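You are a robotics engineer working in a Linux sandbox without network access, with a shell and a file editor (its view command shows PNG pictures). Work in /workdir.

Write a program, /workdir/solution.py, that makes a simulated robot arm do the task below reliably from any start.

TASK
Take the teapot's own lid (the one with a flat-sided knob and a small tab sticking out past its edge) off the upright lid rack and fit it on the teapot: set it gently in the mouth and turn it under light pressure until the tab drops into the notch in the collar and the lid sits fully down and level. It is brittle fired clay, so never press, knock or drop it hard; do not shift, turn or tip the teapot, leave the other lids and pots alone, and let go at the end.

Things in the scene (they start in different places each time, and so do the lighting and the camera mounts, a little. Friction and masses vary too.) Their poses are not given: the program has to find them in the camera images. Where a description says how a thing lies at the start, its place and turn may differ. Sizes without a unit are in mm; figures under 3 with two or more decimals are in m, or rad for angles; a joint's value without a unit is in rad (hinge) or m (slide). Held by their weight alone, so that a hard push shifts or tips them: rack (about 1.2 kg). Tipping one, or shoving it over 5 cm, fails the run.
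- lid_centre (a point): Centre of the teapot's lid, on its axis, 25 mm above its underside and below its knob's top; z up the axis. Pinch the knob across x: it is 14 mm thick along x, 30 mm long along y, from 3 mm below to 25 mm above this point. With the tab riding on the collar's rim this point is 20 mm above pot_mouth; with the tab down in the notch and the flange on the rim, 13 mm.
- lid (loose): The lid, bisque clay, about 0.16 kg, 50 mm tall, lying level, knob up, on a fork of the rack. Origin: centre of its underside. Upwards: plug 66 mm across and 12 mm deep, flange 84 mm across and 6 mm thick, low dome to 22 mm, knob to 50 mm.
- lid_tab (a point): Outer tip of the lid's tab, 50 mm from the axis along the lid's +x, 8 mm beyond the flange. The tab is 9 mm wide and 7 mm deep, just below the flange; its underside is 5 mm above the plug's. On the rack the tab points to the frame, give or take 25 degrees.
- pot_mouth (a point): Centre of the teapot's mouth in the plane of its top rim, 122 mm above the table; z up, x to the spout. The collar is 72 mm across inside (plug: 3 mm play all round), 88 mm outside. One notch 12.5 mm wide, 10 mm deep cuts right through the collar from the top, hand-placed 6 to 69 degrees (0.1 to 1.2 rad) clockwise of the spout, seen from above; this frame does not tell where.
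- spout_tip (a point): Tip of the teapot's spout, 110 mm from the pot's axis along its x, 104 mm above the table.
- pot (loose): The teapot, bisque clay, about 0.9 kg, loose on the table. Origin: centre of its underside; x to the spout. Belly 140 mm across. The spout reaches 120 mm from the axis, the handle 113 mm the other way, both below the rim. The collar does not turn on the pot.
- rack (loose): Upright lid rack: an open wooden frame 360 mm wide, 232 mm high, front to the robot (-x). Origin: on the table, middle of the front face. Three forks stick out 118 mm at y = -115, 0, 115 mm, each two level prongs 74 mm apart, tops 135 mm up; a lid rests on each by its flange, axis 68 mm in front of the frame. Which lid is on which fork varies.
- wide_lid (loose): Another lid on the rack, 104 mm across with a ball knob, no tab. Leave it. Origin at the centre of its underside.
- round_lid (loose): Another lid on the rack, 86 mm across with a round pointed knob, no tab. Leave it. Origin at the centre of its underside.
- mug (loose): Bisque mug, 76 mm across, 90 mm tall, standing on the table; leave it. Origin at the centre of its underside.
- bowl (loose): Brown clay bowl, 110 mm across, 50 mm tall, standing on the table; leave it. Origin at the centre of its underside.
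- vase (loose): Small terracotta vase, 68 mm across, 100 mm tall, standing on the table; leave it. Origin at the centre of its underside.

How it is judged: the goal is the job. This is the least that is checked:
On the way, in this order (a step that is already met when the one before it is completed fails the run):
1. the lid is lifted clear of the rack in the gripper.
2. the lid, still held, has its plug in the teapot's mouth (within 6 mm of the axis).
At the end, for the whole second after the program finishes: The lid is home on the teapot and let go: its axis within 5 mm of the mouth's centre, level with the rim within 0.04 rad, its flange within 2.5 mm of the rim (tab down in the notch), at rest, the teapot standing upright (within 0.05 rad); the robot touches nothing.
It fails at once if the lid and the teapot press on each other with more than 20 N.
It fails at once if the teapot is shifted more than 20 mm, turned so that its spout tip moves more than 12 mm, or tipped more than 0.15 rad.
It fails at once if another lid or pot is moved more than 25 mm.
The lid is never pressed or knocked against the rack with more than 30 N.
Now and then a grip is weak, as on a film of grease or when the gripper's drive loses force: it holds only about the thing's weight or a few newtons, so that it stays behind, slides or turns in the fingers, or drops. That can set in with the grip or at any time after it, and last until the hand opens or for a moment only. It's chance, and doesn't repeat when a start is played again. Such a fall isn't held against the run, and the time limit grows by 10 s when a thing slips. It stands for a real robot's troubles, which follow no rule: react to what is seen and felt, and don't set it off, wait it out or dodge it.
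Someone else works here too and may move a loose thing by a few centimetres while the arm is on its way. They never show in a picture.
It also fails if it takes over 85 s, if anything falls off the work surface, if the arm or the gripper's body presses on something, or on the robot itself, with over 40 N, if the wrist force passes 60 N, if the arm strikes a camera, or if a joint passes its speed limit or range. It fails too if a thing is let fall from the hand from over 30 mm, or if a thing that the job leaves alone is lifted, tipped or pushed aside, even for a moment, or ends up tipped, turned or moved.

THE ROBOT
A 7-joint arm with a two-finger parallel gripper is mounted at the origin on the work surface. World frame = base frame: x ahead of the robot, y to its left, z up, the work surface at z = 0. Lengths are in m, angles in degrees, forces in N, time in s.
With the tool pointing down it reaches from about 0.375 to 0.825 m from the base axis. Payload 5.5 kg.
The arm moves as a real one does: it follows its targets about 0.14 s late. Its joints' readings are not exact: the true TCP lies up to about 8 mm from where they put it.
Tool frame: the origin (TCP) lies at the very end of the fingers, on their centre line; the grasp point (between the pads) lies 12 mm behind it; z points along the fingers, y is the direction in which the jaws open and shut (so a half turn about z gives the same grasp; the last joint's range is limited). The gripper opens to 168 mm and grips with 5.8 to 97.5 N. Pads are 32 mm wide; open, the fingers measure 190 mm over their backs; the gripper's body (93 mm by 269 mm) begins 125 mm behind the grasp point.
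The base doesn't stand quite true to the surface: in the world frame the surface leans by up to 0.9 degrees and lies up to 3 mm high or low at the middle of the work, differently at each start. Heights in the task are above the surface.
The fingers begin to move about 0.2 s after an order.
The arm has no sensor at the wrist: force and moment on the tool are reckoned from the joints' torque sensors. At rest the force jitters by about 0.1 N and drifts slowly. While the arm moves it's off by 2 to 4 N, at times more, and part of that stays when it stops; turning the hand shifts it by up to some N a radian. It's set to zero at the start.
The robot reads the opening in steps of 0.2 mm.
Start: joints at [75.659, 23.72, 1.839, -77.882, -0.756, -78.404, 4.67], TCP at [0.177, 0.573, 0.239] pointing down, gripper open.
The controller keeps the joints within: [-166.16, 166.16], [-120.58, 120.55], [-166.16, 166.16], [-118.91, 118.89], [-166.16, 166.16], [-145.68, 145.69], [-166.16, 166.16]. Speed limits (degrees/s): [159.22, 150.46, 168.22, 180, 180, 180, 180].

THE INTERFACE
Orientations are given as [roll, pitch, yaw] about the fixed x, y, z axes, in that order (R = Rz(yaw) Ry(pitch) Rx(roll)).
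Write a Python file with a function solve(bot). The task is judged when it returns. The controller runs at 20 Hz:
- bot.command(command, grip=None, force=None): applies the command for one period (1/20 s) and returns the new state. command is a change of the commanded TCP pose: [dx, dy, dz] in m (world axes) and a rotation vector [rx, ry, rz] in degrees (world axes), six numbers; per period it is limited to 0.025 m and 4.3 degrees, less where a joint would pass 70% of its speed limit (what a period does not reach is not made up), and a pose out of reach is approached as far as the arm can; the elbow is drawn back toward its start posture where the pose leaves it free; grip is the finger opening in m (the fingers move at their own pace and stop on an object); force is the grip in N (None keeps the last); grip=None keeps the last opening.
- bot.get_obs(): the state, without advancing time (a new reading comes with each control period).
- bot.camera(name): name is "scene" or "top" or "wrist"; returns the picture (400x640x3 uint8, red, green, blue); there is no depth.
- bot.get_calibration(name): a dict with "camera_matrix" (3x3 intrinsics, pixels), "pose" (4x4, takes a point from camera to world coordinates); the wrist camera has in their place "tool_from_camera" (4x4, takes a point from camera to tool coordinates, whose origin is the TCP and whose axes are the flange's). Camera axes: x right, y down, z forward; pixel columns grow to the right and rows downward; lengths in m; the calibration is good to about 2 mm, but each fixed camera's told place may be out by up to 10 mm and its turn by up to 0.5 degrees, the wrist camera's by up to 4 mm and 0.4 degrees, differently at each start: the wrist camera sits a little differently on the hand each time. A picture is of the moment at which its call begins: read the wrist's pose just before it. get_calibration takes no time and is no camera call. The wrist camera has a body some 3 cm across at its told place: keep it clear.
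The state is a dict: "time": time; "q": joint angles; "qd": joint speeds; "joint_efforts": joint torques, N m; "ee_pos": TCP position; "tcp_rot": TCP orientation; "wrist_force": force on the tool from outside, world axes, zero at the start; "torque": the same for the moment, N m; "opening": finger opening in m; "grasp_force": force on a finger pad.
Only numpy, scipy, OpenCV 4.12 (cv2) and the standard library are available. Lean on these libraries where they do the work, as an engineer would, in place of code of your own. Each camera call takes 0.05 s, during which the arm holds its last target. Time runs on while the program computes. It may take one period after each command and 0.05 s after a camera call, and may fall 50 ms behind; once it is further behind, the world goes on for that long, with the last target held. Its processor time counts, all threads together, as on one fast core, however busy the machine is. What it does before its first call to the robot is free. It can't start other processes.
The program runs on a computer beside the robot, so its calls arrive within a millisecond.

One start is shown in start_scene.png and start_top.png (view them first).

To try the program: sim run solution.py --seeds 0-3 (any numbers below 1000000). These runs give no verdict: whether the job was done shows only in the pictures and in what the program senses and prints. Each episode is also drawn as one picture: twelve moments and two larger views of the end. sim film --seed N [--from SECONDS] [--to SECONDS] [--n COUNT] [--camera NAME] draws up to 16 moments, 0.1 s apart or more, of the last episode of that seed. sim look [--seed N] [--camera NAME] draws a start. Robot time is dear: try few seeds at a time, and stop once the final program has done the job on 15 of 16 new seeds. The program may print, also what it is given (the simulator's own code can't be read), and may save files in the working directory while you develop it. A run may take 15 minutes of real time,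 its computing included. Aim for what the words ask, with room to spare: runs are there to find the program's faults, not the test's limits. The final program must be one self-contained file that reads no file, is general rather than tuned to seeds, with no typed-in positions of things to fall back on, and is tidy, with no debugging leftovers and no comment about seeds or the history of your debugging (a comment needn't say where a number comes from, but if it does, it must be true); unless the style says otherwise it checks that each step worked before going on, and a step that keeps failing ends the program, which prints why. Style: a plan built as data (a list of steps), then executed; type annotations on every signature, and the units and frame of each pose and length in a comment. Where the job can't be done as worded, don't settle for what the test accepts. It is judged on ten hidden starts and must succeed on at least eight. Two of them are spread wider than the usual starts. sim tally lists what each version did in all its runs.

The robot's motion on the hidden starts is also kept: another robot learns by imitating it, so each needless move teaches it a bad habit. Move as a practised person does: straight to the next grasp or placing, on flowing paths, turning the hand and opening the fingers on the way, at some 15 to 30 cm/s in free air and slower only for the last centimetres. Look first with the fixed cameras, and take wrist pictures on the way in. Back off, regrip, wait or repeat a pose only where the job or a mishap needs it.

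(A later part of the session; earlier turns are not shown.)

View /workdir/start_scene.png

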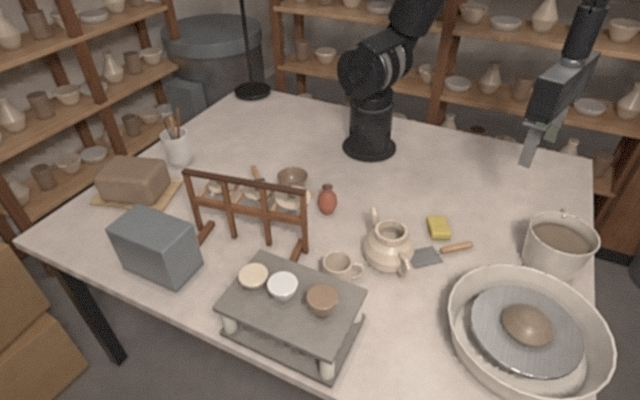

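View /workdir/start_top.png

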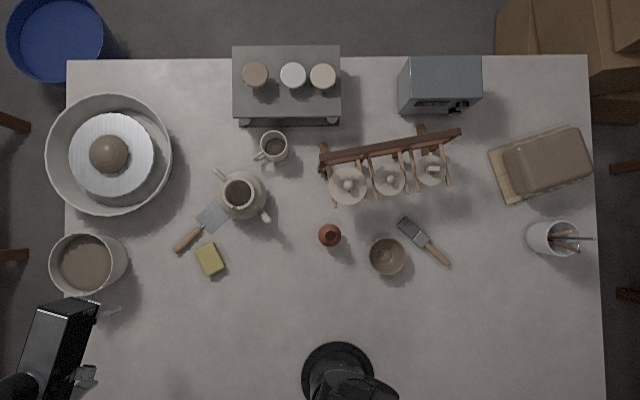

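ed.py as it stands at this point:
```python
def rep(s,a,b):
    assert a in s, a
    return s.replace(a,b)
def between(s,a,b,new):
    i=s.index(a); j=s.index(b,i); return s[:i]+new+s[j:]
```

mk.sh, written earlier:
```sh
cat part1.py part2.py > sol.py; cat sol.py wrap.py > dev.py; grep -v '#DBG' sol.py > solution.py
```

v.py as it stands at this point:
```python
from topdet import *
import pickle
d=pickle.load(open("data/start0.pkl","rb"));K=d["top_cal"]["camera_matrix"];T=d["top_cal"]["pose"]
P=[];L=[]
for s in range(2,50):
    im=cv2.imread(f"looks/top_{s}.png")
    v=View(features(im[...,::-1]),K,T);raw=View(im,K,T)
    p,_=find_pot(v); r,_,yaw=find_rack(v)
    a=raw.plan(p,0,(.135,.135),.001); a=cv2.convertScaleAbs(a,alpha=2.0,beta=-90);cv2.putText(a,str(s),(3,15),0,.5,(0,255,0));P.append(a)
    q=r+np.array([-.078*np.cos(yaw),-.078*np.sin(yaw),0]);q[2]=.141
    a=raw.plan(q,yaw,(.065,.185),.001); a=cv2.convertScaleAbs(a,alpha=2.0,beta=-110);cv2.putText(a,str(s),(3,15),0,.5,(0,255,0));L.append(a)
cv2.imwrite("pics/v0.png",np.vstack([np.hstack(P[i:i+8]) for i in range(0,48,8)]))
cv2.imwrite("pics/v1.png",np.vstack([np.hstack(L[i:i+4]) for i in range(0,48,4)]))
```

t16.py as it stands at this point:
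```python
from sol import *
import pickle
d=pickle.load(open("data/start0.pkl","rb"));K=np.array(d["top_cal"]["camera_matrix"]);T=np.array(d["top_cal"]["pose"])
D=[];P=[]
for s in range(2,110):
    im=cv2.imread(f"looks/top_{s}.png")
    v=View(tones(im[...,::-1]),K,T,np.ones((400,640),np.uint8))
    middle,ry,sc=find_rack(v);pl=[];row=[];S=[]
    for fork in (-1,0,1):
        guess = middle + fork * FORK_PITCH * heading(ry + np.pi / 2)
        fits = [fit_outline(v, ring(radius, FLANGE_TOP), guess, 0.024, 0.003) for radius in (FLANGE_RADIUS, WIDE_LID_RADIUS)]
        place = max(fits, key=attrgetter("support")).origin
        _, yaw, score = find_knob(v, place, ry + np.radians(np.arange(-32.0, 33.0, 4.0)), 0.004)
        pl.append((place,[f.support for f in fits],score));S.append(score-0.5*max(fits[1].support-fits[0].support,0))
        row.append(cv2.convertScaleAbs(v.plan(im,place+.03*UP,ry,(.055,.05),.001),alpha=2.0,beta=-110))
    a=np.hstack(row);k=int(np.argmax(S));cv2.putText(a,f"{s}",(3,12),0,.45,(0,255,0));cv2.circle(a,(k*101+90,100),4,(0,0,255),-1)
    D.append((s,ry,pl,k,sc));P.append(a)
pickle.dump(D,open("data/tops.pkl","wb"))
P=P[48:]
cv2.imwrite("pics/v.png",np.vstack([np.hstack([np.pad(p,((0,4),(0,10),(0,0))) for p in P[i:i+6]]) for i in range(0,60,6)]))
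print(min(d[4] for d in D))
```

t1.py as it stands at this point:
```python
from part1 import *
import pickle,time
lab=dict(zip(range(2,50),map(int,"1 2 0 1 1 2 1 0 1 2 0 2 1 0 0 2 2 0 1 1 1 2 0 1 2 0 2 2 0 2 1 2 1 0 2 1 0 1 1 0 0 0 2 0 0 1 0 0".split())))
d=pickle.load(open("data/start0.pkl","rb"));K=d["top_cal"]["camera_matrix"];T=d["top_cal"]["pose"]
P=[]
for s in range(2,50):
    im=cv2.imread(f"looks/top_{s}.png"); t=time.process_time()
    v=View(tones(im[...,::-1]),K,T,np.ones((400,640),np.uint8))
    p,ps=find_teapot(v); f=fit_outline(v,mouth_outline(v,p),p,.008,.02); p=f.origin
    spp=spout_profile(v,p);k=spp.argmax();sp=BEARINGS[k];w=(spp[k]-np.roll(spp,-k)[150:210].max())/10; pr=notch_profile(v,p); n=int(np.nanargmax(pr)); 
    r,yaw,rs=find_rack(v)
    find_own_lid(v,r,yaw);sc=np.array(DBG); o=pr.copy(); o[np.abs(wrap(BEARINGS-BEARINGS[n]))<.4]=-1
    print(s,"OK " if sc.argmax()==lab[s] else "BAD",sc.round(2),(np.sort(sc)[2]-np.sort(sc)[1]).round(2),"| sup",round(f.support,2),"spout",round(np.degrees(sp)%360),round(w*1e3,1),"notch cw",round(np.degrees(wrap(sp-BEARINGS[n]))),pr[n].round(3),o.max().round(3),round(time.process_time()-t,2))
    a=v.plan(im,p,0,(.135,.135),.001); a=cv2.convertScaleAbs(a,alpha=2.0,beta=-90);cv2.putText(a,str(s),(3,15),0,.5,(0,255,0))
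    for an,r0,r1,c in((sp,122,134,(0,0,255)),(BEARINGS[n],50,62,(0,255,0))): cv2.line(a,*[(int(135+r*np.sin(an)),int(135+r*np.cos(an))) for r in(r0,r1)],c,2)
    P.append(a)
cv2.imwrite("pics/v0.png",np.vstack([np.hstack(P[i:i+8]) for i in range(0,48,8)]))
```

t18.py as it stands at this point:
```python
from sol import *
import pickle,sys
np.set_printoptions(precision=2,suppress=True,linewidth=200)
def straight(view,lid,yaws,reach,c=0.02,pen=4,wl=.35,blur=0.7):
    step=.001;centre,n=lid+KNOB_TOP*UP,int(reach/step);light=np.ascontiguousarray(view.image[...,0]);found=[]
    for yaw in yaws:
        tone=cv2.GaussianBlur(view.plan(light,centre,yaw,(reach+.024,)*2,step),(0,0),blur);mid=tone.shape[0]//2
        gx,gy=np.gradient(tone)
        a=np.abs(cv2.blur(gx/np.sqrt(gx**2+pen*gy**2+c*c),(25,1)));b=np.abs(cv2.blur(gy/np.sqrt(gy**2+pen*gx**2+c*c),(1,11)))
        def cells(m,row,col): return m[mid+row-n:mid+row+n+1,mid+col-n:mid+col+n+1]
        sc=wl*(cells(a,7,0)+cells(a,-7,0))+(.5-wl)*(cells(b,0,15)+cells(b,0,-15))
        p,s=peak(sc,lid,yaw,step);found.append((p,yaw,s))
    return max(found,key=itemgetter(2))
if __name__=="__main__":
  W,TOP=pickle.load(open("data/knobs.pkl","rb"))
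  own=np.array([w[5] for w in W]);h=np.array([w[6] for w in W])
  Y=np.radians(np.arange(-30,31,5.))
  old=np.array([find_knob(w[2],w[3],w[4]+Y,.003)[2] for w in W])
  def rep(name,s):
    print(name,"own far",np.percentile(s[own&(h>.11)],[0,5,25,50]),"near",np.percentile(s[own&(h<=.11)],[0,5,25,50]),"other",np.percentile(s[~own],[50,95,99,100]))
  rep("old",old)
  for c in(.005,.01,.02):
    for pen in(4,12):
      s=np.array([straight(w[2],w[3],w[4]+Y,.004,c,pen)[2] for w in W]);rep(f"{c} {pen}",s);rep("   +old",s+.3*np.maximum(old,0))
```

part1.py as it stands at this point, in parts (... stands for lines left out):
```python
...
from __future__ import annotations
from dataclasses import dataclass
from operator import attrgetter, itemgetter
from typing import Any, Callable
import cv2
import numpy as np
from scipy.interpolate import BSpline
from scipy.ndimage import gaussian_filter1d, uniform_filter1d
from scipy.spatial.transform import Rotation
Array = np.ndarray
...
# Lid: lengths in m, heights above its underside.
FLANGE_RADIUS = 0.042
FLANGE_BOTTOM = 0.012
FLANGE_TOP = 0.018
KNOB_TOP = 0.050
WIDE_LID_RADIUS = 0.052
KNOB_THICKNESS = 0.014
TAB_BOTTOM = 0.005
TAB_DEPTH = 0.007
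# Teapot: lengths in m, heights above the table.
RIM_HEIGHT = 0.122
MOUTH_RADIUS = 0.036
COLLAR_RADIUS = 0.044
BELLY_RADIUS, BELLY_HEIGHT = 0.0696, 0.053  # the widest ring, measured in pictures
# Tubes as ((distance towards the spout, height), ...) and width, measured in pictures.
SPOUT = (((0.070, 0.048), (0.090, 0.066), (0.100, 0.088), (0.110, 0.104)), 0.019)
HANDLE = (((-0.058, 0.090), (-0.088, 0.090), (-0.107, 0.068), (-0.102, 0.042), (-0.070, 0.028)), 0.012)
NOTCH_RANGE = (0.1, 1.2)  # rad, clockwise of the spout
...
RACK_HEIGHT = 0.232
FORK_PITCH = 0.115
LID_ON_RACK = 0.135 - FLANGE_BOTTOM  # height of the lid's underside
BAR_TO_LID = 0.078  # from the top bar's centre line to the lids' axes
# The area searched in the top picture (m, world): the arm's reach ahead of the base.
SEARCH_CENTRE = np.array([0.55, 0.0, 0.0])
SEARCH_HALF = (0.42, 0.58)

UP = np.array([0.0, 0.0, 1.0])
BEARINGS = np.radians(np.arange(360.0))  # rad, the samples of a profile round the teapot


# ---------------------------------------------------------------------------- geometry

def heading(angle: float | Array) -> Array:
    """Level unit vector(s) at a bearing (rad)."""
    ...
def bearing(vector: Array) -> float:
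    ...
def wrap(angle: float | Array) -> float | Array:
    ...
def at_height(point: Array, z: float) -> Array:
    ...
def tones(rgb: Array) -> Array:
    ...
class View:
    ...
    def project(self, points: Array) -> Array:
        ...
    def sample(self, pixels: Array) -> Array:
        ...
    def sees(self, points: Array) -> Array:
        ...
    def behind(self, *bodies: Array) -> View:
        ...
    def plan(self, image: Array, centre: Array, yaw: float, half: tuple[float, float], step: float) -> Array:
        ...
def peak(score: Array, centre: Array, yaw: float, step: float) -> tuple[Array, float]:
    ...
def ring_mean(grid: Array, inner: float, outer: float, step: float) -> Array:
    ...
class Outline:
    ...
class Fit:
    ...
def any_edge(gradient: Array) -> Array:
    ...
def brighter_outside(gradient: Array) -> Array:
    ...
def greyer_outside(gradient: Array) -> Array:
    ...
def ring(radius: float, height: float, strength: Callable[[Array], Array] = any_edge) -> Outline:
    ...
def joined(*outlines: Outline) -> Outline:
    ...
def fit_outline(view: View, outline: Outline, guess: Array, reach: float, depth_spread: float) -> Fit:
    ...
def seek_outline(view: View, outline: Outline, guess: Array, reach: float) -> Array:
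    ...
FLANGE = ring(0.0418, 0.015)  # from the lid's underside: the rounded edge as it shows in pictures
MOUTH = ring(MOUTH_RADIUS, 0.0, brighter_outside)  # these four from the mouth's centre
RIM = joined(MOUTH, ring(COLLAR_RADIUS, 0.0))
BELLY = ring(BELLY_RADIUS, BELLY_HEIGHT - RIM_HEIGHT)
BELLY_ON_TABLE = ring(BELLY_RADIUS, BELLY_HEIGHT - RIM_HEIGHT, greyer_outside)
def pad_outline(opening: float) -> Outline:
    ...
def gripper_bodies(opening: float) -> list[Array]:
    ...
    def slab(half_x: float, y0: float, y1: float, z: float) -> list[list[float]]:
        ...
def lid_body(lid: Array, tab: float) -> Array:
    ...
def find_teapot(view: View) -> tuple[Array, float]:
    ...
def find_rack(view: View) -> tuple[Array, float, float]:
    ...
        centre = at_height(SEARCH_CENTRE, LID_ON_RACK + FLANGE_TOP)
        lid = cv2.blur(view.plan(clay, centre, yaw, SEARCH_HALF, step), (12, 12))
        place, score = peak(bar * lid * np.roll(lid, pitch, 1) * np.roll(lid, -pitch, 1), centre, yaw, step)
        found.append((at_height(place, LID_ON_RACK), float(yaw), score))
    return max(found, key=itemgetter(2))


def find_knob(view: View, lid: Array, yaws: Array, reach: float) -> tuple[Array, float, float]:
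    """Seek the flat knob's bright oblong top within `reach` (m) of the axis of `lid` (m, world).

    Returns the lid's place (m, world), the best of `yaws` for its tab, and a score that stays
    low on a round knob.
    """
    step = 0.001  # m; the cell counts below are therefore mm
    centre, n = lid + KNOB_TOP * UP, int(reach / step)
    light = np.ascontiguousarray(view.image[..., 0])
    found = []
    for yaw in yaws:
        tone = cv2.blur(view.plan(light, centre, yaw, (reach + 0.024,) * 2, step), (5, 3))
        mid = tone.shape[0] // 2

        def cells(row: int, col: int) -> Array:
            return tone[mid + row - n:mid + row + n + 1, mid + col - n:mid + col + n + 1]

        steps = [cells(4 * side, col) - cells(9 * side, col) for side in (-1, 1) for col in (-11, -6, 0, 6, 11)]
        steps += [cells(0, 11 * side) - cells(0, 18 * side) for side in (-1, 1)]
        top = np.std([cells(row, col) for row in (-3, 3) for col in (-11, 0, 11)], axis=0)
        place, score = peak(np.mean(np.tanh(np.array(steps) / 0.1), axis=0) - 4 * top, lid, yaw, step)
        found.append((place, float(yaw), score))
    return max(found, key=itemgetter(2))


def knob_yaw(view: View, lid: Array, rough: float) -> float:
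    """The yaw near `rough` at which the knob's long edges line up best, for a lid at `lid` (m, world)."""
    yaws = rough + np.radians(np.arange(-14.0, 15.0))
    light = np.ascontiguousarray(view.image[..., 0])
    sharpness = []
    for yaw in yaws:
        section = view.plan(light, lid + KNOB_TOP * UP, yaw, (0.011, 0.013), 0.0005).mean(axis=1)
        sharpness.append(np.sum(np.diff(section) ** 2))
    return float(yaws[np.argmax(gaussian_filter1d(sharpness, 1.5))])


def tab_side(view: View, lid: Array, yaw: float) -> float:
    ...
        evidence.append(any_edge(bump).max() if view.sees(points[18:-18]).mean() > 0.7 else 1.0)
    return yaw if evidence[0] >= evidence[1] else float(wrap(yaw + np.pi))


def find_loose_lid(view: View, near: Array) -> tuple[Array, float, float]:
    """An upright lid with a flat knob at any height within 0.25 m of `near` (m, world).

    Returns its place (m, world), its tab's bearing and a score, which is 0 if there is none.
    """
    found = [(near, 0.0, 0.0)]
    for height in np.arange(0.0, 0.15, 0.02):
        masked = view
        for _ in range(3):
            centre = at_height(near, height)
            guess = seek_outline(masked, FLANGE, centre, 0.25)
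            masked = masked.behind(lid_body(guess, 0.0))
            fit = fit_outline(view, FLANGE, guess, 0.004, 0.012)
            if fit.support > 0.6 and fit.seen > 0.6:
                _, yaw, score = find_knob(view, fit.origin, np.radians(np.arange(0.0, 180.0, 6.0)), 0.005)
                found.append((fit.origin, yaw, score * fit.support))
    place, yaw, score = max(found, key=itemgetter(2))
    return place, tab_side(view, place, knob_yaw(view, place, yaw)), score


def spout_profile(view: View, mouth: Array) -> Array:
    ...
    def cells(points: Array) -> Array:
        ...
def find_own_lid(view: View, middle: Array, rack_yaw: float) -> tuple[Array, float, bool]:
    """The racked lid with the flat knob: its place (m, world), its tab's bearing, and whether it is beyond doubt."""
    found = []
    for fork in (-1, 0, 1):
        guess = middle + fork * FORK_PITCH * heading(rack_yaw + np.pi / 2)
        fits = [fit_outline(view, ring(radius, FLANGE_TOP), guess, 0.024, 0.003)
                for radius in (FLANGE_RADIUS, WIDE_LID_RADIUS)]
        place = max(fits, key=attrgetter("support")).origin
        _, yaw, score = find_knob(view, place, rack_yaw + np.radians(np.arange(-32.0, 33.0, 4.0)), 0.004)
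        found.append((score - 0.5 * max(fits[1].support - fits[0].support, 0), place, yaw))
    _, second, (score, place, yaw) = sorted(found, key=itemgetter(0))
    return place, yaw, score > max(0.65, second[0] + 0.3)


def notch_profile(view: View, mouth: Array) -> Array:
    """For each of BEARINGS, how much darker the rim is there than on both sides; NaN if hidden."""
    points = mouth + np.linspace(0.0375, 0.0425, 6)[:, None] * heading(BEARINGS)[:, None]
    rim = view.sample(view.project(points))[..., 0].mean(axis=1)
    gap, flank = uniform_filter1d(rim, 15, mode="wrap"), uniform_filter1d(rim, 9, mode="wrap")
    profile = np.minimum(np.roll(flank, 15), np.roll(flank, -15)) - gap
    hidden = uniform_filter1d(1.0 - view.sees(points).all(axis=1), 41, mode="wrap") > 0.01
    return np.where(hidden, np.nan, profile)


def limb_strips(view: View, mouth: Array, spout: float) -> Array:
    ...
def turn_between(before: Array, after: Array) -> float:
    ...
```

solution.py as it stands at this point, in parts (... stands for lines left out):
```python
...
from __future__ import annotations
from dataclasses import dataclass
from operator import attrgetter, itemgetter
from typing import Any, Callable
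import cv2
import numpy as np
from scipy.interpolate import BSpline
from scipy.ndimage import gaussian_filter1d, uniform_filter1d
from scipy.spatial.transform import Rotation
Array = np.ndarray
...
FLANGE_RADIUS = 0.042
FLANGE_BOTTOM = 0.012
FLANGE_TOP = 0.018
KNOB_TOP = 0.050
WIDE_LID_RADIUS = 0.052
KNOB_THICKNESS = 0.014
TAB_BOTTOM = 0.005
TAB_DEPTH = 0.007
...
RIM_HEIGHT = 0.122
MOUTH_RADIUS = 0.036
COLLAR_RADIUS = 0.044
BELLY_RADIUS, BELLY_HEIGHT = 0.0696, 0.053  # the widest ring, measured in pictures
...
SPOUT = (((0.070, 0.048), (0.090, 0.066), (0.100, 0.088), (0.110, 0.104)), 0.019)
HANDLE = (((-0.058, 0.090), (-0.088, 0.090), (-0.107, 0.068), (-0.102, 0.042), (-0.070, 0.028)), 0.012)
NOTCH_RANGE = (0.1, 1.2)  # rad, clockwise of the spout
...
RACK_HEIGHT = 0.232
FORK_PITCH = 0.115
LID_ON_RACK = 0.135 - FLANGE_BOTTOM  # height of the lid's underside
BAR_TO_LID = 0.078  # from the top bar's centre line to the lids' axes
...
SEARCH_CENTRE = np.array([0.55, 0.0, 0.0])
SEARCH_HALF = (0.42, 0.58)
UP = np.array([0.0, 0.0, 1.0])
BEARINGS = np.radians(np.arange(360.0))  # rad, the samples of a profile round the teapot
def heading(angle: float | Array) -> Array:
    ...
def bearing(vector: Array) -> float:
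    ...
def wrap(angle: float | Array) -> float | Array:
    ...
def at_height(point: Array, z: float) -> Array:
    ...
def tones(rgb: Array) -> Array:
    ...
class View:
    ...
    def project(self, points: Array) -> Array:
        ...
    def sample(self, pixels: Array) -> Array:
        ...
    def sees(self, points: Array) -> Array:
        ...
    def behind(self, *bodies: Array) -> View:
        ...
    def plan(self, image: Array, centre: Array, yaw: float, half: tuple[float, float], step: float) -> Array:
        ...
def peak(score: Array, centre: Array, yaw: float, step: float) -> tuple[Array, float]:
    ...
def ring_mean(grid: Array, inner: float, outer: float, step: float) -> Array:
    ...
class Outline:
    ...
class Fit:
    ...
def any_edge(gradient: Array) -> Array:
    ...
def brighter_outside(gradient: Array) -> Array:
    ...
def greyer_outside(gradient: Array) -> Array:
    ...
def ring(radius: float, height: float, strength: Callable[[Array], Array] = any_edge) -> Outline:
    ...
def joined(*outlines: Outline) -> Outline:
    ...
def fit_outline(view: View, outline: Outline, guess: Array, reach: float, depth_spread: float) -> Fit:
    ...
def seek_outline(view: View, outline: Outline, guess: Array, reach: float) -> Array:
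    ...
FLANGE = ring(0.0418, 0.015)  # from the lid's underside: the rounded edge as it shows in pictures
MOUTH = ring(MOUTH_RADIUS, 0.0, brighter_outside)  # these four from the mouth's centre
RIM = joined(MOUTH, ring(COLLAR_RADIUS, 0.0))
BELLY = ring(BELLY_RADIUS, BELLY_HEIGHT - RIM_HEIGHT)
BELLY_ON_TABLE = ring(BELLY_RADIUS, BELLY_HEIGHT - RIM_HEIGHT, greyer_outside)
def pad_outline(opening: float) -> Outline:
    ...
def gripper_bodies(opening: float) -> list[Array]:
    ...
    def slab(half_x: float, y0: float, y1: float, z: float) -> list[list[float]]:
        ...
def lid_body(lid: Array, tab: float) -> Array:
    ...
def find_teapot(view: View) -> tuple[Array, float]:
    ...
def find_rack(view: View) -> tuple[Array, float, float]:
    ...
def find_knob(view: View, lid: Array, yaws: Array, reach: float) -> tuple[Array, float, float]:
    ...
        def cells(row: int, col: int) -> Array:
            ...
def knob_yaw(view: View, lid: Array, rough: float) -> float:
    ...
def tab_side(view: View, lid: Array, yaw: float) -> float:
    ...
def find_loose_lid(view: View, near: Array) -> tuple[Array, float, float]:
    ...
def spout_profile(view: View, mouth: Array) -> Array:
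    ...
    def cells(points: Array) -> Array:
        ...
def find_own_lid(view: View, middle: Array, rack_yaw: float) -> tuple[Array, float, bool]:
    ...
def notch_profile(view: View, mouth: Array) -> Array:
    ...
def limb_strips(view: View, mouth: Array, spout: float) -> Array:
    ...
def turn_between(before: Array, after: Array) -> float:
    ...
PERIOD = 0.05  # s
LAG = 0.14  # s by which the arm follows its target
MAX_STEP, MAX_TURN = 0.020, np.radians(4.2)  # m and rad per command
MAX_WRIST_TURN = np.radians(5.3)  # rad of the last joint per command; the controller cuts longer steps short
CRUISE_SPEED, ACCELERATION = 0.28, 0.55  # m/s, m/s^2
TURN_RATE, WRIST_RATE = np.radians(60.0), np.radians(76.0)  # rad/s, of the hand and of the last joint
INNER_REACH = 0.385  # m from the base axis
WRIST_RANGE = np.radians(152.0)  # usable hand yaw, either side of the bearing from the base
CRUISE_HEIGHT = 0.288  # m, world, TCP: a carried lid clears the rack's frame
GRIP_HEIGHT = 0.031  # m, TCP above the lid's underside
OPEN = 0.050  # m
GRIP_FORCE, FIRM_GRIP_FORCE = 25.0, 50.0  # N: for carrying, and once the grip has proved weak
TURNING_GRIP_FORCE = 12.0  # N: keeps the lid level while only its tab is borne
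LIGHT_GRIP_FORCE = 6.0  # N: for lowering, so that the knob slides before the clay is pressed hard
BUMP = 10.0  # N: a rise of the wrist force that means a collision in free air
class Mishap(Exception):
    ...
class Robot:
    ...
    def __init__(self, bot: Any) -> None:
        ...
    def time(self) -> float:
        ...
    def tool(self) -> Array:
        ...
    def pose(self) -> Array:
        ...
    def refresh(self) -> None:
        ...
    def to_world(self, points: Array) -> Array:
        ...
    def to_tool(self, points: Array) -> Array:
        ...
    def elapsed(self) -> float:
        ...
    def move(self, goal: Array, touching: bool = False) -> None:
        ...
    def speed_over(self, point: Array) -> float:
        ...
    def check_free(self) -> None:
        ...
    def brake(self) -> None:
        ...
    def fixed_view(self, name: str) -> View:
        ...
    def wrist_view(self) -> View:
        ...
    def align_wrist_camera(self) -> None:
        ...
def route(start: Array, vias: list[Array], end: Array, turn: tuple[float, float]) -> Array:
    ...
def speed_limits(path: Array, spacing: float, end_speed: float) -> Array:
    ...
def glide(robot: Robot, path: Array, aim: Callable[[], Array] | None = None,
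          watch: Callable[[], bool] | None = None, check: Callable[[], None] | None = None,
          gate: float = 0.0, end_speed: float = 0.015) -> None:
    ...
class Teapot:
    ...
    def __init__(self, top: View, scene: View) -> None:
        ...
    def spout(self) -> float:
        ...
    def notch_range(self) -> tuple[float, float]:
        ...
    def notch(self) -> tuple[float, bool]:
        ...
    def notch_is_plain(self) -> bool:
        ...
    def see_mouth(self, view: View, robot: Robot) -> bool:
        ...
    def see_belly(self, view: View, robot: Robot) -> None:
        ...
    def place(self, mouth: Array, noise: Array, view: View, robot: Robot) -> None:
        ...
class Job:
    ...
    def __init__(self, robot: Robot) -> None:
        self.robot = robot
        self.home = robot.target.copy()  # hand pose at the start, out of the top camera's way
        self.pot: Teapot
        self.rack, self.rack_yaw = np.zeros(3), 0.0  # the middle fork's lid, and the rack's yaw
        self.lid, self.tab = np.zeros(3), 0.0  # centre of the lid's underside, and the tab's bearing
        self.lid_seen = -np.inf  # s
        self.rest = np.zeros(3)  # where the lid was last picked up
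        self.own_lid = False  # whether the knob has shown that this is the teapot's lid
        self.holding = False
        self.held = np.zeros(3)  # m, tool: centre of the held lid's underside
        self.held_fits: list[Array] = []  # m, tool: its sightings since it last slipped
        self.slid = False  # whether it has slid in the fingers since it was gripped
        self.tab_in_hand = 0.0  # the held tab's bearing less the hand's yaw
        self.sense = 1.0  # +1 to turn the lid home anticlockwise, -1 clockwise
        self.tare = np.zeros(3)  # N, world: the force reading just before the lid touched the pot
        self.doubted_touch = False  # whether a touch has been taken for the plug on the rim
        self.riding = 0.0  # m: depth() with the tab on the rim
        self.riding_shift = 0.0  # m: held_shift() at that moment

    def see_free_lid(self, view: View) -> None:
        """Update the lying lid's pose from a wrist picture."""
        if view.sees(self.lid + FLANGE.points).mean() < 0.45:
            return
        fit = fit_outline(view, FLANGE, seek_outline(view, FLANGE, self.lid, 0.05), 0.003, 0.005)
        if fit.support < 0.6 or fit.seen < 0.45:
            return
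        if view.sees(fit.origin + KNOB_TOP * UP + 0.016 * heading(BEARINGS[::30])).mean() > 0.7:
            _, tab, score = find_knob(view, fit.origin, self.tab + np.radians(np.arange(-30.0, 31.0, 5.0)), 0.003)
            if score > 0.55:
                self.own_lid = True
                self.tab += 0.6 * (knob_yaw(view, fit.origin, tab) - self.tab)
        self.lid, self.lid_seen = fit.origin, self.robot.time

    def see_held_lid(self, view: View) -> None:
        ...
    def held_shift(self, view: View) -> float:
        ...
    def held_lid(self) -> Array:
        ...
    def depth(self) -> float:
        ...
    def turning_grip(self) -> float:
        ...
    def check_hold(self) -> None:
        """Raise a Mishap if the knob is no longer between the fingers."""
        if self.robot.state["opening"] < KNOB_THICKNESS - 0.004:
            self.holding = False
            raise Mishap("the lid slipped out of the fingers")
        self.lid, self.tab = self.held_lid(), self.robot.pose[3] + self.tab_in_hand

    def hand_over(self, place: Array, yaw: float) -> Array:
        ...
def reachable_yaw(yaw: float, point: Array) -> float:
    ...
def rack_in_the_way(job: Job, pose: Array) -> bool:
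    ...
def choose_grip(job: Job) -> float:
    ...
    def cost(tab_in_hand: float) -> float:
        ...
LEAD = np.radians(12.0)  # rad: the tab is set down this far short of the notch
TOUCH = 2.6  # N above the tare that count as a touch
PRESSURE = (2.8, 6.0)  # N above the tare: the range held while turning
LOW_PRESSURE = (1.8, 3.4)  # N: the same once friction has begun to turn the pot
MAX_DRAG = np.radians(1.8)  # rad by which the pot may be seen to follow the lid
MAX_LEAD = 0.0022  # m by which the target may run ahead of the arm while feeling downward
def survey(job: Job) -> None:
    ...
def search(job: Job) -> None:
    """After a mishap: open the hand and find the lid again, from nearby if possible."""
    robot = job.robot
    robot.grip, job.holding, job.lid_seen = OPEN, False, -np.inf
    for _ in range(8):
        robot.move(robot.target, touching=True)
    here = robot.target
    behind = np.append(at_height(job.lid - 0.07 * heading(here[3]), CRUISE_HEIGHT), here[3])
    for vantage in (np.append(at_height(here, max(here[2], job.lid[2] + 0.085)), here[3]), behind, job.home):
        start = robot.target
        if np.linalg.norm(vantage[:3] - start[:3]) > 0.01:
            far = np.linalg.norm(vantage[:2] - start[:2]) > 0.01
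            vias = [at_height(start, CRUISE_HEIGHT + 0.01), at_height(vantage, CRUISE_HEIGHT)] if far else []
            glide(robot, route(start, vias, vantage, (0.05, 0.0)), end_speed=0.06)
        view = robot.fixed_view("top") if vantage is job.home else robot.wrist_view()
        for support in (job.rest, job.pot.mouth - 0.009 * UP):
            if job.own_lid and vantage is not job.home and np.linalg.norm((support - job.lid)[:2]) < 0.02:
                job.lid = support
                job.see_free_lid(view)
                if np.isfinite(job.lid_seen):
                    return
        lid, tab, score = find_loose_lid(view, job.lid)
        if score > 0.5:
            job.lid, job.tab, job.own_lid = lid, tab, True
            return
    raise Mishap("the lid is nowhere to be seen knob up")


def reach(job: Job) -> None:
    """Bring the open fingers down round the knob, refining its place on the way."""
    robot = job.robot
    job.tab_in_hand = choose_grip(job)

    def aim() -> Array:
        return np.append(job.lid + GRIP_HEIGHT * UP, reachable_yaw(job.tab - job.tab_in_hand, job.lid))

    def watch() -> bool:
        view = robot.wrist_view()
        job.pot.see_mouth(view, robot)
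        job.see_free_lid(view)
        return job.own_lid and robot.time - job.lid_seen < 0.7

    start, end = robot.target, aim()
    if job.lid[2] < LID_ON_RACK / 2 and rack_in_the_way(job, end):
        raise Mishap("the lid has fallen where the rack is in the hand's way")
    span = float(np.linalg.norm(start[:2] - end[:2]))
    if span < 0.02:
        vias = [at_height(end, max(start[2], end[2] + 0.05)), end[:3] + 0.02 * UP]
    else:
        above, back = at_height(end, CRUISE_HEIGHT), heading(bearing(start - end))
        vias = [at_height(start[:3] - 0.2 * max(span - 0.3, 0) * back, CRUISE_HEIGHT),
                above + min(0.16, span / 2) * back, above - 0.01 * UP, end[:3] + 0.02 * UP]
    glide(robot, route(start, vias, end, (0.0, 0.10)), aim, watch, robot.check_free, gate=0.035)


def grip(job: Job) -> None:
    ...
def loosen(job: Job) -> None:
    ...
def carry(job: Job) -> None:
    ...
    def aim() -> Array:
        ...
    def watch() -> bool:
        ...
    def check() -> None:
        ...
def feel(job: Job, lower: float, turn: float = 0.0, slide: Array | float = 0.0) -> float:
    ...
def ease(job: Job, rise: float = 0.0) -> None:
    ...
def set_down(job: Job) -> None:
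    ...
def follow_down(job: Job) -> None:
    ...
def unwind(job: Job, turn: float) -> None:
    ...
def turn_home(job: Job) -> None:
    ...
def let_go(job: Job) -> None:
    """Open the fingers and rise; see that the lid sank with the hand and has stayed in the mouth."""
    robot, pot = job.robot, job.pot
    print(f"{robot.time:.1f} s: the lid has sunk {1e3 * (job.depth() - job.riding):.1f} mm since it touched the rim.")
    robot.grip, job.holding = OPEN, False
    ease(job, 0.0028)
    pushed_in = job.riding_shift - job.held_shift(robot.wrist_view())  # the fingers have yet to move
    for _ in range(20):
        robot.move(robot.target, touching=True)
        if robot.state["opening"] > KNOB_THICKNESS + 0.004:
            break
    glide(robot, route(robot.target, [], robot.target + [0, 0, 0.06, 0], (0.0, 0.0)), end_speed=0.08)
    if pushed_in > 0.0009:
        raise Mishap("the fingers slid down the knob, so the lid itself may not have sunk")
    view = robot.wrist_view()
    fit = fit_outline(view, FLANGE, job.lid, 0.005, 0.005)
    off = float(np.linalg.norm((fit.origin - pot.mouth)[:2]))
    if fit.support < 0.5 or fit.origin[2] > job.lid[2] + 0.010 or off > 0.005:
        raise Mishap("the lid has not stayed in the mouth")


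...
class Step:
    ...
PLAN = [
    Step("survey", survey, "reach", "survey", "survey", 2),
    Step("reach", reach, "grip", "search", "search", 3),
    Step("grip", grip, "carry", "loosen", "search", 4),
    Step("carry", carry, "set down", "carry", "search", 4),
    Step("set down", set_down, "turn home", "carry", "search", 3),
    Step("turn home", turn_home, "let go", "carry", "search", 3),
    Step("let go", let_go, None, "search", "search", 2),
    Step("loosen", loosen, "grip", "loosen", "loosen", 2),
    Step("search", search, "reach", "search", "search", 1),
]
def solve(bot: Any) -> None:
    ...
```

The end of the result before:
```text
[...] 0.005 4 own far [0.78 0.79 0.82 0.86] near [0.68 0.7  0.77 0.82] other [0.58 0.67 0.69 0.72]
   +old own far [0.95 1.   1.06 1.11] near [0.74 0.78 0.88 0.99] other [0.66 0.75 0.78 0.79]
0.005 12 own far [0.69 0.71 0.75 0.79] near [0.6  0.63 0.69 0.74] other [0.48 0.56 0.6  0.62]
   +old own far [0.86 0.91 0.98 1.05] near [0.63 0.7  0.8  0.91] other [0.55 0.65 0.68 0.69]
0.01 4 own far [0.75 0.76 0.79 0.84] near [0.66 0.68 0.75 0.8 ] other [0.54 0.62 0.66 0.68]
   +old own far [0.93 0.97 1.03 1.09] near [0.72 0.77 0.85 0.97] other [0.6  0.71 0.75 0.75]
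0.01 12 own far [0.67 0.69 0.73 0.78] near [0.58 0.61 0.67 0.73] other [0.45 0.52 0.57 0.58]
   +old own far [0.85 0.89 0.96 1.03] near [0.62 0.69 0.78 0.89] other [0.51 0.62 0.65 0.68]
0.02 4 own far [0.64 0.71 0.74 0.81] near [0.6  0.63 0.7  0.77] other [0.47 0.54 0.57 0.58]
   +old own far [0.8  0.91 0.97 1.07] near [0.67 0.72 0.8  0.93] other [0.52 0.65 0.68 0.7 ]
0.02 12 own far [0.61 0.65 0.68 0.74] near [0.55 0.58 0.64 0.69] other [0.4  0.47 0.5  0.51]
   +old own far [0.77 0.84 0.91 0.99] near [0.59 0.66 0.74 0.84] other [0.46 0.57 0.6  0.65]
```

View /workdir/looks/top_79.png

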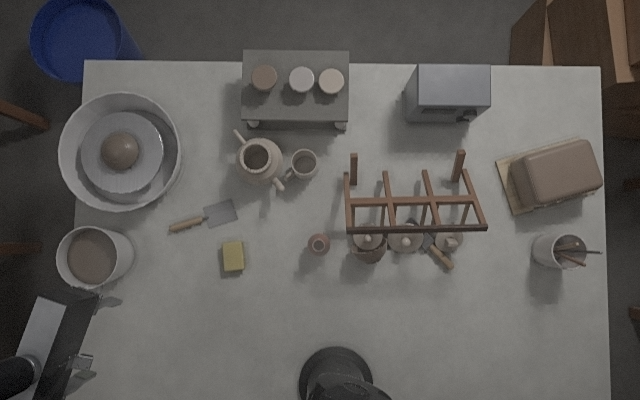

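```bash
cd /workdir && p=$(sim look --seed 79 --camera scene | awk '{print $2}'); cp $p pics/v.png; cat > t19.py <<'E'
from t18 import *
d=pickle.load(open("data/start0.pkl","rb"));K=np.array(d["top_cal"]["camera_matrix"]);T=np.array(d["top_cal"]["pose"])
D=pickle.load(open("data/tops.pkl","rb"))
lab=dict(zip(range(2,50),map(int,"1 2 0 1 1 2 1 0 1 2 0 2 1 0 0 2 2 0 1 1 1 2 0 1 2 0 2 2 0 2 1 2 1 0 2 1 0 1 1 0 0 0 2 0 0 1 0 0".split())))
for s,ry,pl,k,_ in D: lab.setdefault(s,k)
lab[75]=1;lab[76]=0
C=[]
for s,*_ in D:
    if s!=79: C.append((s,View(tones(cv2.imread(f"looks/top_{s}.png")[...,::-1]),K,T,np.ones((400,640),np.uint8)),lab[s]))
for n,im,cal,k in pickle.load(open("data/knobs.pkl","rb"))[1]:
    C.append((n,View(tones(im),np.array(cal["camera_matrix"]),np.array(cal["pose"]),np.ones((400,640),np.uint8)),k))
E_=[]
for s,v,k in C:
    middle,ry,_=find_rack(v);pl=[]
    for fork in(-1,0,1):
        guess = middle + fork * FORK_PITCH * heading(ry + np.pi / 2)
        fits = [fit_outline(v, ring(radius, FLANGE_TOP), guess, 0.024, 0.003) for radius in (FLANGE_RADIUS, WIDE_LID_RADIUS)]
        pl.append((max(fits, key=attrgetter("support")).origin,max(fits[1].support-fits[0].support,0),guess))
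    E_.append((s,v,k,ry,pl))
Y=np.radians(np.arange(-32,33,4.))
def rep(name,S):
    m=np.array([S[i,e[2]]-np.delete(S[i],e[2]).max() for i,e in enumerate(E_)]);o=np.argsort(m)[:6]
    print(name,"worst",[(E_[i][0],round(m[i],2)) for i in o],"median %.2f"%np.median(m),"own min %.2f"%min(S[i,e[2]] for i,e in enumerate(E_)),"other max %.2f"%max(np.delete(S[i],e[2]).max() for i,e in enumerate(E_)))
wide=np.array([[p[1] for p in e[4]] for e in E_])
for reach in(.004,.012):
    old=np.array([[find_knob(e[1],p[0],e[3]+Y,reach)[2] for p in e[4]] for e in E_]);rep(f"old {reach}",old-.5*wide)
    for c in(.005,.01,.02):
        S=np.array([[straight(e[1],p[0],e[3]+Y,reach,c,12)[2] for p in e[4]] for e in E_]);rep(f" st {c}",S);rep("   -wide",S-.5*wide);rep("   +old",S+.3*np.maximum(old,0))
for c in(.005,.01,.02):
    S=np.array([[straight(e[1],p[2],e[3]+Y,.03,c,12)[2] for p in e[4]] for e in E_]);rep(f"guess st {c}",S)
print(np.abs([[(p[0]-p[2])[:2] for p in e[4]] for e in E_]).max((0,1)))
E
python3 t19.py | sed 's/np.float64//g'
```

View /workdir/pics/v.png

```text
old 0.004 worst [(75, (-1.37)), ('22cbb2', (-0.19)), (76, (-0.03)), (25, (-0.03)), (84, (0.07)), ('b22056', (0.11))] median 0.52 own min -0.84 other max 0.60
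 st 0.005 worst [(39, (-0.05)), ('22cbb2', (0.02)), (75, (0.06)), (76, (0.06)), ('34438c', (0.07)), (69, (0.07))] median 0.25 own min 0.52 other max 0.67
   -wide worst [(39, (-0.05)), ('22cbb2', (0.05)), (76, (0.06)), (69, (0.07)), (18, (0.07)), (84, (0.08))] median 0.28 own min 0.52 other max 0.62
   +old worst [(75, (-0.06)), ('22cbb2', (0.03)), (76, (0.05)), (39, (0.08)), (84, (0.13)), (12, (0.14))] median 0.41 own min 0.61 other max 0.81
 st 0.01 worst [(39, (-0.0)), ('22cbb2', (0.0)), (75, (0.05)), (76, (0.06)), ('34438c', (0.07)), (12, (0.07))] median 0.26 own min 0.50 other max 0.66
   -wide worst [(39, (-0.0)), ('22cbb2', (0.03)), (76, (0.06)), (25, (0.08)), (69, (0.08)), (18, (0.09))] median 0.29 own min 0.49 other max 0.60
   +old worst [(75, (-0.07)), ('22cbb2', (0.03)), (76, (0.06)), (39, (0.07)), (25, (0.12)), (12, (0.14))] median 0.41 own min 0.57 other max 0.79
 st 0.02 worst [('22cbb2', (-0.03)), (25, (0.02)), (39, (0.03)), (75, (0.04)), (12, (0.07)), (102, (0.08))] median 0.26 own min 0.46 other max 0.62
   -wide worst [('22cbb2', (-0.0)), (25, (0.02)), (39, (0.07)), (76, (0.07)), (18, (0.1)), (12, (0.1))] median 0.29 own min 0.45 other max 0.54
   +old worst [(75, (-0.08)), ('22cbb2', (-0.0)), (25, (0.06)), (39, (0.07)), (76, (0.08)), (12, (0.13))] median 0.43 own min 0.53 other max 0.76
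old 0.012 worst [('b22056', (-0.07)), (12, (-0.04)), (102, (0.09)), (39, (0.16)), ('22cbb2', (0.18)), (84, (0.2))] median 0.47 own min 0.38 other max 0.64
 st 0.005 worst [('34438c', (0.03)), (15, (0.03)), (76, (0.04)), (20, (0.04)), (25, (0.04)), ('d5c557', (0.05))] median 0.20 own min 0.62 other max 0.69
   -wide worst [(76, (0.02)), (20, (0.04)), (25, (0.04)), (84, (0.05)), (50, (0.07)), ('34438c', (0.07))] median 0.22 own min 0.61 other max 0.66
   +old worst [(39, (0.09)), (15, (0.1)), (76, (0.1)), (12, (0.11)), (84, (0.12)), (63, (0.13))] median 0.34 own min 0.76 other max 0.83
 st 0.01 worst [(15, (-0.0)), (76, (0.02)), ('d5c557', (0.02)), ('34438c', (0.03)), (25, (0.05)), (20, (0.05))] median 0.21 own min 0.57 other max 0.68
   -wide worst [(76, (0.01)), (25, (0.05)), (20, (0.05)), (84, (0.06)), (50, (0.06)), ('34438c', (0.08))] median 0.22 own min 0.55 other max 0.62
   +old worst [(15, (0.07)), (12, (0.08)), (76, (0.09)), (39, (0.09)), ('d5c557', (0.12)), (84, (0.12))] median 0.35 own min 0.73 other max 0.79
 st 0.02 worst [(76, (-0.02)), (15, (-0.0)), ('d5c557', (0.04)), ('34438c', (0.04)), (8, (0.05)), (20, (0.06))] median 0.21 own min 0.48 other max 0.63
   -wide worst [(76, (-0.04)), (20, (0.06)), ('34438c', (0.06)), (12, (0.07)), (84, (0.07)), (25, (0.07))] median 0.24 own min 0.47 other max 0.58
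   +old worst [(76, (0.05)), (12, (0.05)), (15, (0.07)), ('b22056', (0.11)), (39, (0.11)), ('d5c557', (0.13))] median 0.36 own min 0.64 other max 0.76
guess st 0.005 worst [(65, (-0.06)), (63, (-0.02)), (69, (0.0)), (12, (0.01)), (25, (0.01)), (15, (0.02))] median 0.16 own min 0.66 other max 0.75
guess st 0.01 worst [(65, (-0.09)), (50, (-0.02)), (69, (0.01)), (12, (0.01)), (63, (0.01)), ('b22056', (0.02))] median 0.18 own min 0.61 other max 0.73
guess st 0.02 worst [(65, (-0.13)), (50, (-0.04)), ('b22056', (-0.0)), (73, (0.0)), (12, (0.01)), (69, (0.02))] median 0.19 own min 0.56 other max 0.70
[0.02 0.03]
```

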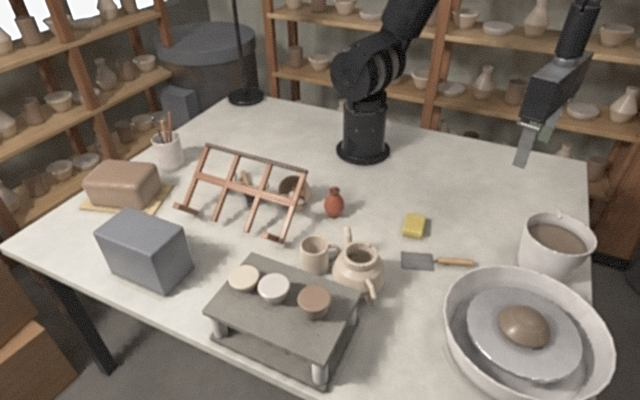

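```bash
cd /workdir && cat > e9.py <<'E'
from ed import *
a=open("part1.py").read(); s=open("part2.py").read()
a=between(a,"def find_knob(","def knob_yaw(",'''def find_knob(view: View, lid: Array, yaws: Array, reach: float) -> tuple[float, float]:
    """Seek the flat knob's oblong top within `reach` (m) of the axis of `lid` (m, world).

    Returns the best of `yaws` for the tab, and a score, which is high where the top has straight
    edges and is evenly bright, and stays low on a round knob.
    """
    step = 0.001  # m; the cell counts below are therefore mm
    centre, n = lid + KNOB_TOP * UP, int(reach / step)
    light = np.ascontiguousarray(view.image[..., 0])

    def cells(grid: Array, row: int, col: int) -> Array:
        mid = grid.shape[0] // 2
        return grid[mid + row - n:mid + row + n + 1, mid + col - n:mid + col + n + 1]

    scores = []
    for yaw in yaws:
        tone = view.plan(light, centre, yaw, (reach + 0.024,) * 2, step)
        across, along = np.gradient(cv2.GaussianBlur(tone, (0, 0), 0.7))
        sides = np.abs(cv2.blur(across / np.sqrt(across ** 2 + 12 * along ** 2 + 0.005 ** 2), (25, 1)))
        ends = np.abs(cv2.blur(along / np.sqrt(along ** 2 + 12 * across ** 2 + 0.005 ** 2), (1, 11)))
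        straight = sum(0.35 * cells(sides, 7 * side, 0) + 0.15 * cells(ends, 0, 15 * side) for side in (-1, 1))
        tone = cv2.blur(tone, (5, 3))
        steps = [cells(tone, 4 * side, col) - cells(tone, 9 * side, col)
                 for side in (-1, 1) for col in (-11, -6, 0, 6, 11)]
        steps += [cells(tone, 0, 11 * side) - cells(tone, 0, 18 * side) for side in (-1, 1)]
        uneven = np.std([cells(tone, row, col) for row in (-3, 3) for col in (-11, 0, 11)], axis=0)
        bright = np.mean(np.tanh(np.array(steps) / 0.1), axis=0) - 4 * uneven
        scores.append(float(np.max(straight + 0.3 * np.maximum(bright, 0))))
    return float(yaws[np.argmax(scores)]), max(scores)


''')
a=rep(a,'''                _, yaw, score = find_knob(view, fit.origin, np.radians(np.arange(0.0, 180.0, 6.0)), 0.005)
                found.append((fit.origin, yaw, score * fit.support))
    place, yaw, score = max(found, key=itemgetter(2))
''','''                yaw, score = find_knob(view, fit.origin, np.radians(np.arange(0.0, 180.0, 6.0)), 0.005)
                found.append((fit.origin, yaw, score, score * fit.support))
    place, yaw, score, _ = max(found, key=itemgetter(3))
''')
a=rep(a,"found = [(near, 0.0, 0.0)]","found = [(near, 0.0, 0.0, 0.0)]")
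a=rep(a,"its tab's bearing and a score, which","its tab's bearing and its find_knob() score, which")
a=between(a,"        _, yaw, score = find_knob(view, place, rack_yaw","def notch_profile",'''        yaw, score = find_knob(view, place, rack_yaw + np.radians(np.arange(-32.0, 33.0, 4.0)), 0.012)
        found.append((score - 0.2 * max(fits[1].support - fits[0].support, 0), place, yaw))
    _, second, (score, place, yaw) = sorted(found, key=itemgetter(0))
    return place, yaw, score > max(0.85, second[0] + 0.25)


''')
a=rep(a,"TAB_BOTTOM = 0.005\n","TAB_BOTTOM = 0.005\n")
a=rep(a,"\nUP = np.array","FLAT_KNOB = 0.76  # the find_knob() score that tells the flat knob from the round ones in a wrist picture\n\nUP = np.array")
s=rep(s,"_, tab, score = find_knob(view, fit.origin, self.tab + np.radians(np.arange(-30.0, 31.0, 5.0)), 0.003)","tab, score = find_knob(view, fit.origin, self.tab + np.radians(np.arange(-30.0, 31.0, 5.0)), 0.004)")
s=rep(s,'''            if score > 0.55:
                self.own_lid = True
''','''            self.knob_looks += 1
            if score > FLAT_KNOB:
                self.own_lid = True
''')
s=rep(s,'''        self.holding = False
        self.held =''','''        self.knob_looks = 0  # wrist pictures of the knob during this reach
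        self.holding = False
        self.held =''')
s=rep(s,"    job.tab_in_hand = choose_grip(job)\n","    job.tab_in_hand, job.knob_looks = choose_grip(job), 0\n")
s=rep(s,'''        return job.own_lid and robot.time''','''        if job.knob_looks >= 2 and not job.own_lid:
            raise Mishap("this lid's knob is not flat")
        return job.own_lid and robot.time''')
s=rep(s,'''        if score > 0.5:
            job.lid, job.tab, job.own_lid = lid, tab, True
''','''        if score > FLAT_KNOB:
            job.lid, job.tab, job.own_lid = lid, tab, vantage is not job.home
''')
s=between(s,"    knob, _, score = find_knob","    off = float(np.linalg.norm((fit.origin - pot",'''    print(f"END rose {(fit.origin - job.lid)[2] * 1e3:.1f} sup {fit.support:.2f} lid-mouth {((fit.origin - job.pot.mouth) * 1e3).round(1)} tab-notch {np.degrees(wrap(job.tab - pot.notch()[0])):.1f}")  #DBG
''')
open("part1.py","w").write(a); open("part2.py","w").write(s)
E
python3 e9.py; sh mk.sh; cat > t20.py <<'E'
exec(open("t19.py").read().split("E_=[]")[0])
import time
bad=[];sure=0;t=time.process_time()
for s,v,k in C:
    middle,ry,_=find_rack(v);p,yaw,ok=find_own_lid(v,middle,ry)
    g=int(round((p-middle)@heading(ry+np.pi/2)/FORK_PITCH))+1;sure+=ok
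    if g!=k: bad.append((s,ok))
print("bad",bad,"sure",sure,len(C),(time.process_time()-t)/len(C))
W=pickle.load(open("data/knobs.pkl","rb"))[0]
own=np.array([w[5] for w in W]);h=np.array([w[6] for w in W]);t=time.process_time()
r=np.array([find_knob(w[2],w[3],w[4]+np.radians(np.arange(-30,31,5.)),.004) for w in W]);s=r[:,1];print((time.process_time()-t)/len(W))
print("own far",np.percentile(s[own&(h>.11)],[0,5,25,50]),"near",np.percentile(s[own&(h<=.11)],[0,5,25,50]),"other",np.percentile(s[~own],[50,95,99,100]))
s2=np.array([find_knob(w[2],w[3],np.radians(np.arange(0,180,6.)),.005)[1] for w in W if not w[5]]);print(np.percentile(s2,[50,95,99,100]))
for n in dict.fromkeys(w[0] for w in W):
    print(n,[(round(np.degrees(knob_yaw(w[2],w[3],y))),round(sc,2)) for w,(y,sc) in zip(W,r) if w[0]==n and w[5]])
E
python3 t20.py | sed 's/np.float64//g'
```

```text
bad [] sure 105 129 0.12145075997674419
0.0029368118728070208
own far [0.76 0.8  0.89 1.02] near [0.63 0.66 0.74 0.81] other [0.5  0.61 0.64 0.68]
[0.55 0.76 0.78 0.78]
132e28 [(-7, (1.1)), (-6, (1.02)), (-5, (0.99)), (-6, (0.98)), (-6, (0.79)), (-10, (0.78)), (-9, (0.77)), (-9, (0.69))]
22cbb2 [(15, (0.88)), (14, (0.88)), (17, (0.87)), (15, (0.92)), (14, (0.98)), (15, (0.97)), (15, (0.94)), (14, (0.97)), (14, (1.0))]
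2a1738 [(24, (1.1)), (23, (1.1)), (20, (1.18)), (21, (0.79)), (20, (0.95)), (20, (1.09)), (20, (1.09))]
34438c [(10, (1.07)), (10, (1.07)), (9, (0.76)), (9, (0.63)), (17, (0.72)), (9, (0.71))]
4a0eb3 [(9, (0.81)), (13, (0.89)), (14, (0.98)), (16, (1.1)), (16, (1.12)), (15, (1.1)), (16, (1.09)), (15, (1.08))]
532473 [(25, (1.13)), (20, (1.1)), (23, (0.86)), (39, (0.82)), (21, (0.81)), (22, (0.79)), (22, (0.82)), (23, (0.86))]
5aadbe [(-5, (1.09)), (-6, (0.83)), (-9, (0.78)), (-9, (0.77)), (10, (0.7)), (-8, (0.78))]
6026e2 [(7, (1.13)), (6, (1.16)), (9, (1.09)), (6, (1.06)), (6, (1.12)), (8, (1.13)), (6, (1.09))]
790729 [(4, (1.12)), (4, (1.13)), (3, (1.08)), (5, (1.12)), (4, (1.11))]
7ebf70 [(5, (0.99)), (5, (0.96)), (6, (1.01)), (6, (1.0)), (5, (0.73)), (4, (0.76)), (4, (0.77)), (2, (0.73))]
9b27b5 [(-9, (1.11)), (-10, (0.94)), (-10, (0.74)), (-11, (1.0)), (-10, (1.0))]
b22056 [(-41, (0.85)), (-41, (1.04)), (-42, (1.05)), (-42, (1.12)), (-41, (0.93)), (-41, (0.66)), (-42, (0.97)), (-41, (0.99))]
b7aaa4 [(7, (1.06)), (6, (0.79)), (8, (0.81)), (7, (0.77)), (4, (0.74)), (5, (0.75)), (6, (0.77)), (8, (0.73)), (8, (0.78)), (8, (0.81)), (8, (0.75))]
c93164 [(-29, (1.09)), (-32, (1.07)), (-32, (1.08)), (-32, (1.08)), (-32, (1.09))]
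ccf207 [(14, (1.19)), (14, (1.21)), (15, (1.18)), (16, (1.17)), (17, (1.05)), (19, (0.95)), (14, (0.92))]
d34fd8 [(-16, (0.91)), (-18, (0.72)), (-21, (0.63)), (-21, (0.67)), (-19, (0.63)), (-18, (0.66))]
d5c557 [(-8, (0.88)), (-8, (0.76)), (1, (0.71)), (0, (0.8)), (-10, (0.78)), (1, (0.7))]
d87116 [(-53, (1.15)), (-53, (1.16)), (-55, (1.14)), (-55, (1.13)), (-55, (1.07)), (-57, (0.86)), (-54, (1.06))]
de8d96 [(-1, (1.16)), (-1, (1.14)), (-1, (1.11)), (-2, (1.11))]
eff8ba [(-44, (1.04)), (-44, (0.97)), (-48, (1.0)), (-51, (0.84)), (-50, (0.8)), (-51, (0.74)), (-51, (0.8))]
f739a0 [(14, (1.11)), (13, (1.11)), (13, (0.98)), (14, (0.67)), (12, (0.92)), (13, (0.98))]
fa4779 [(0, (0.89)), (2, (0.94)), (3, (0.99)), (2, (1.01)), (2, (0.73)), (-3, (0.73)), (4, (0.68)), (3, (0.75))]
```

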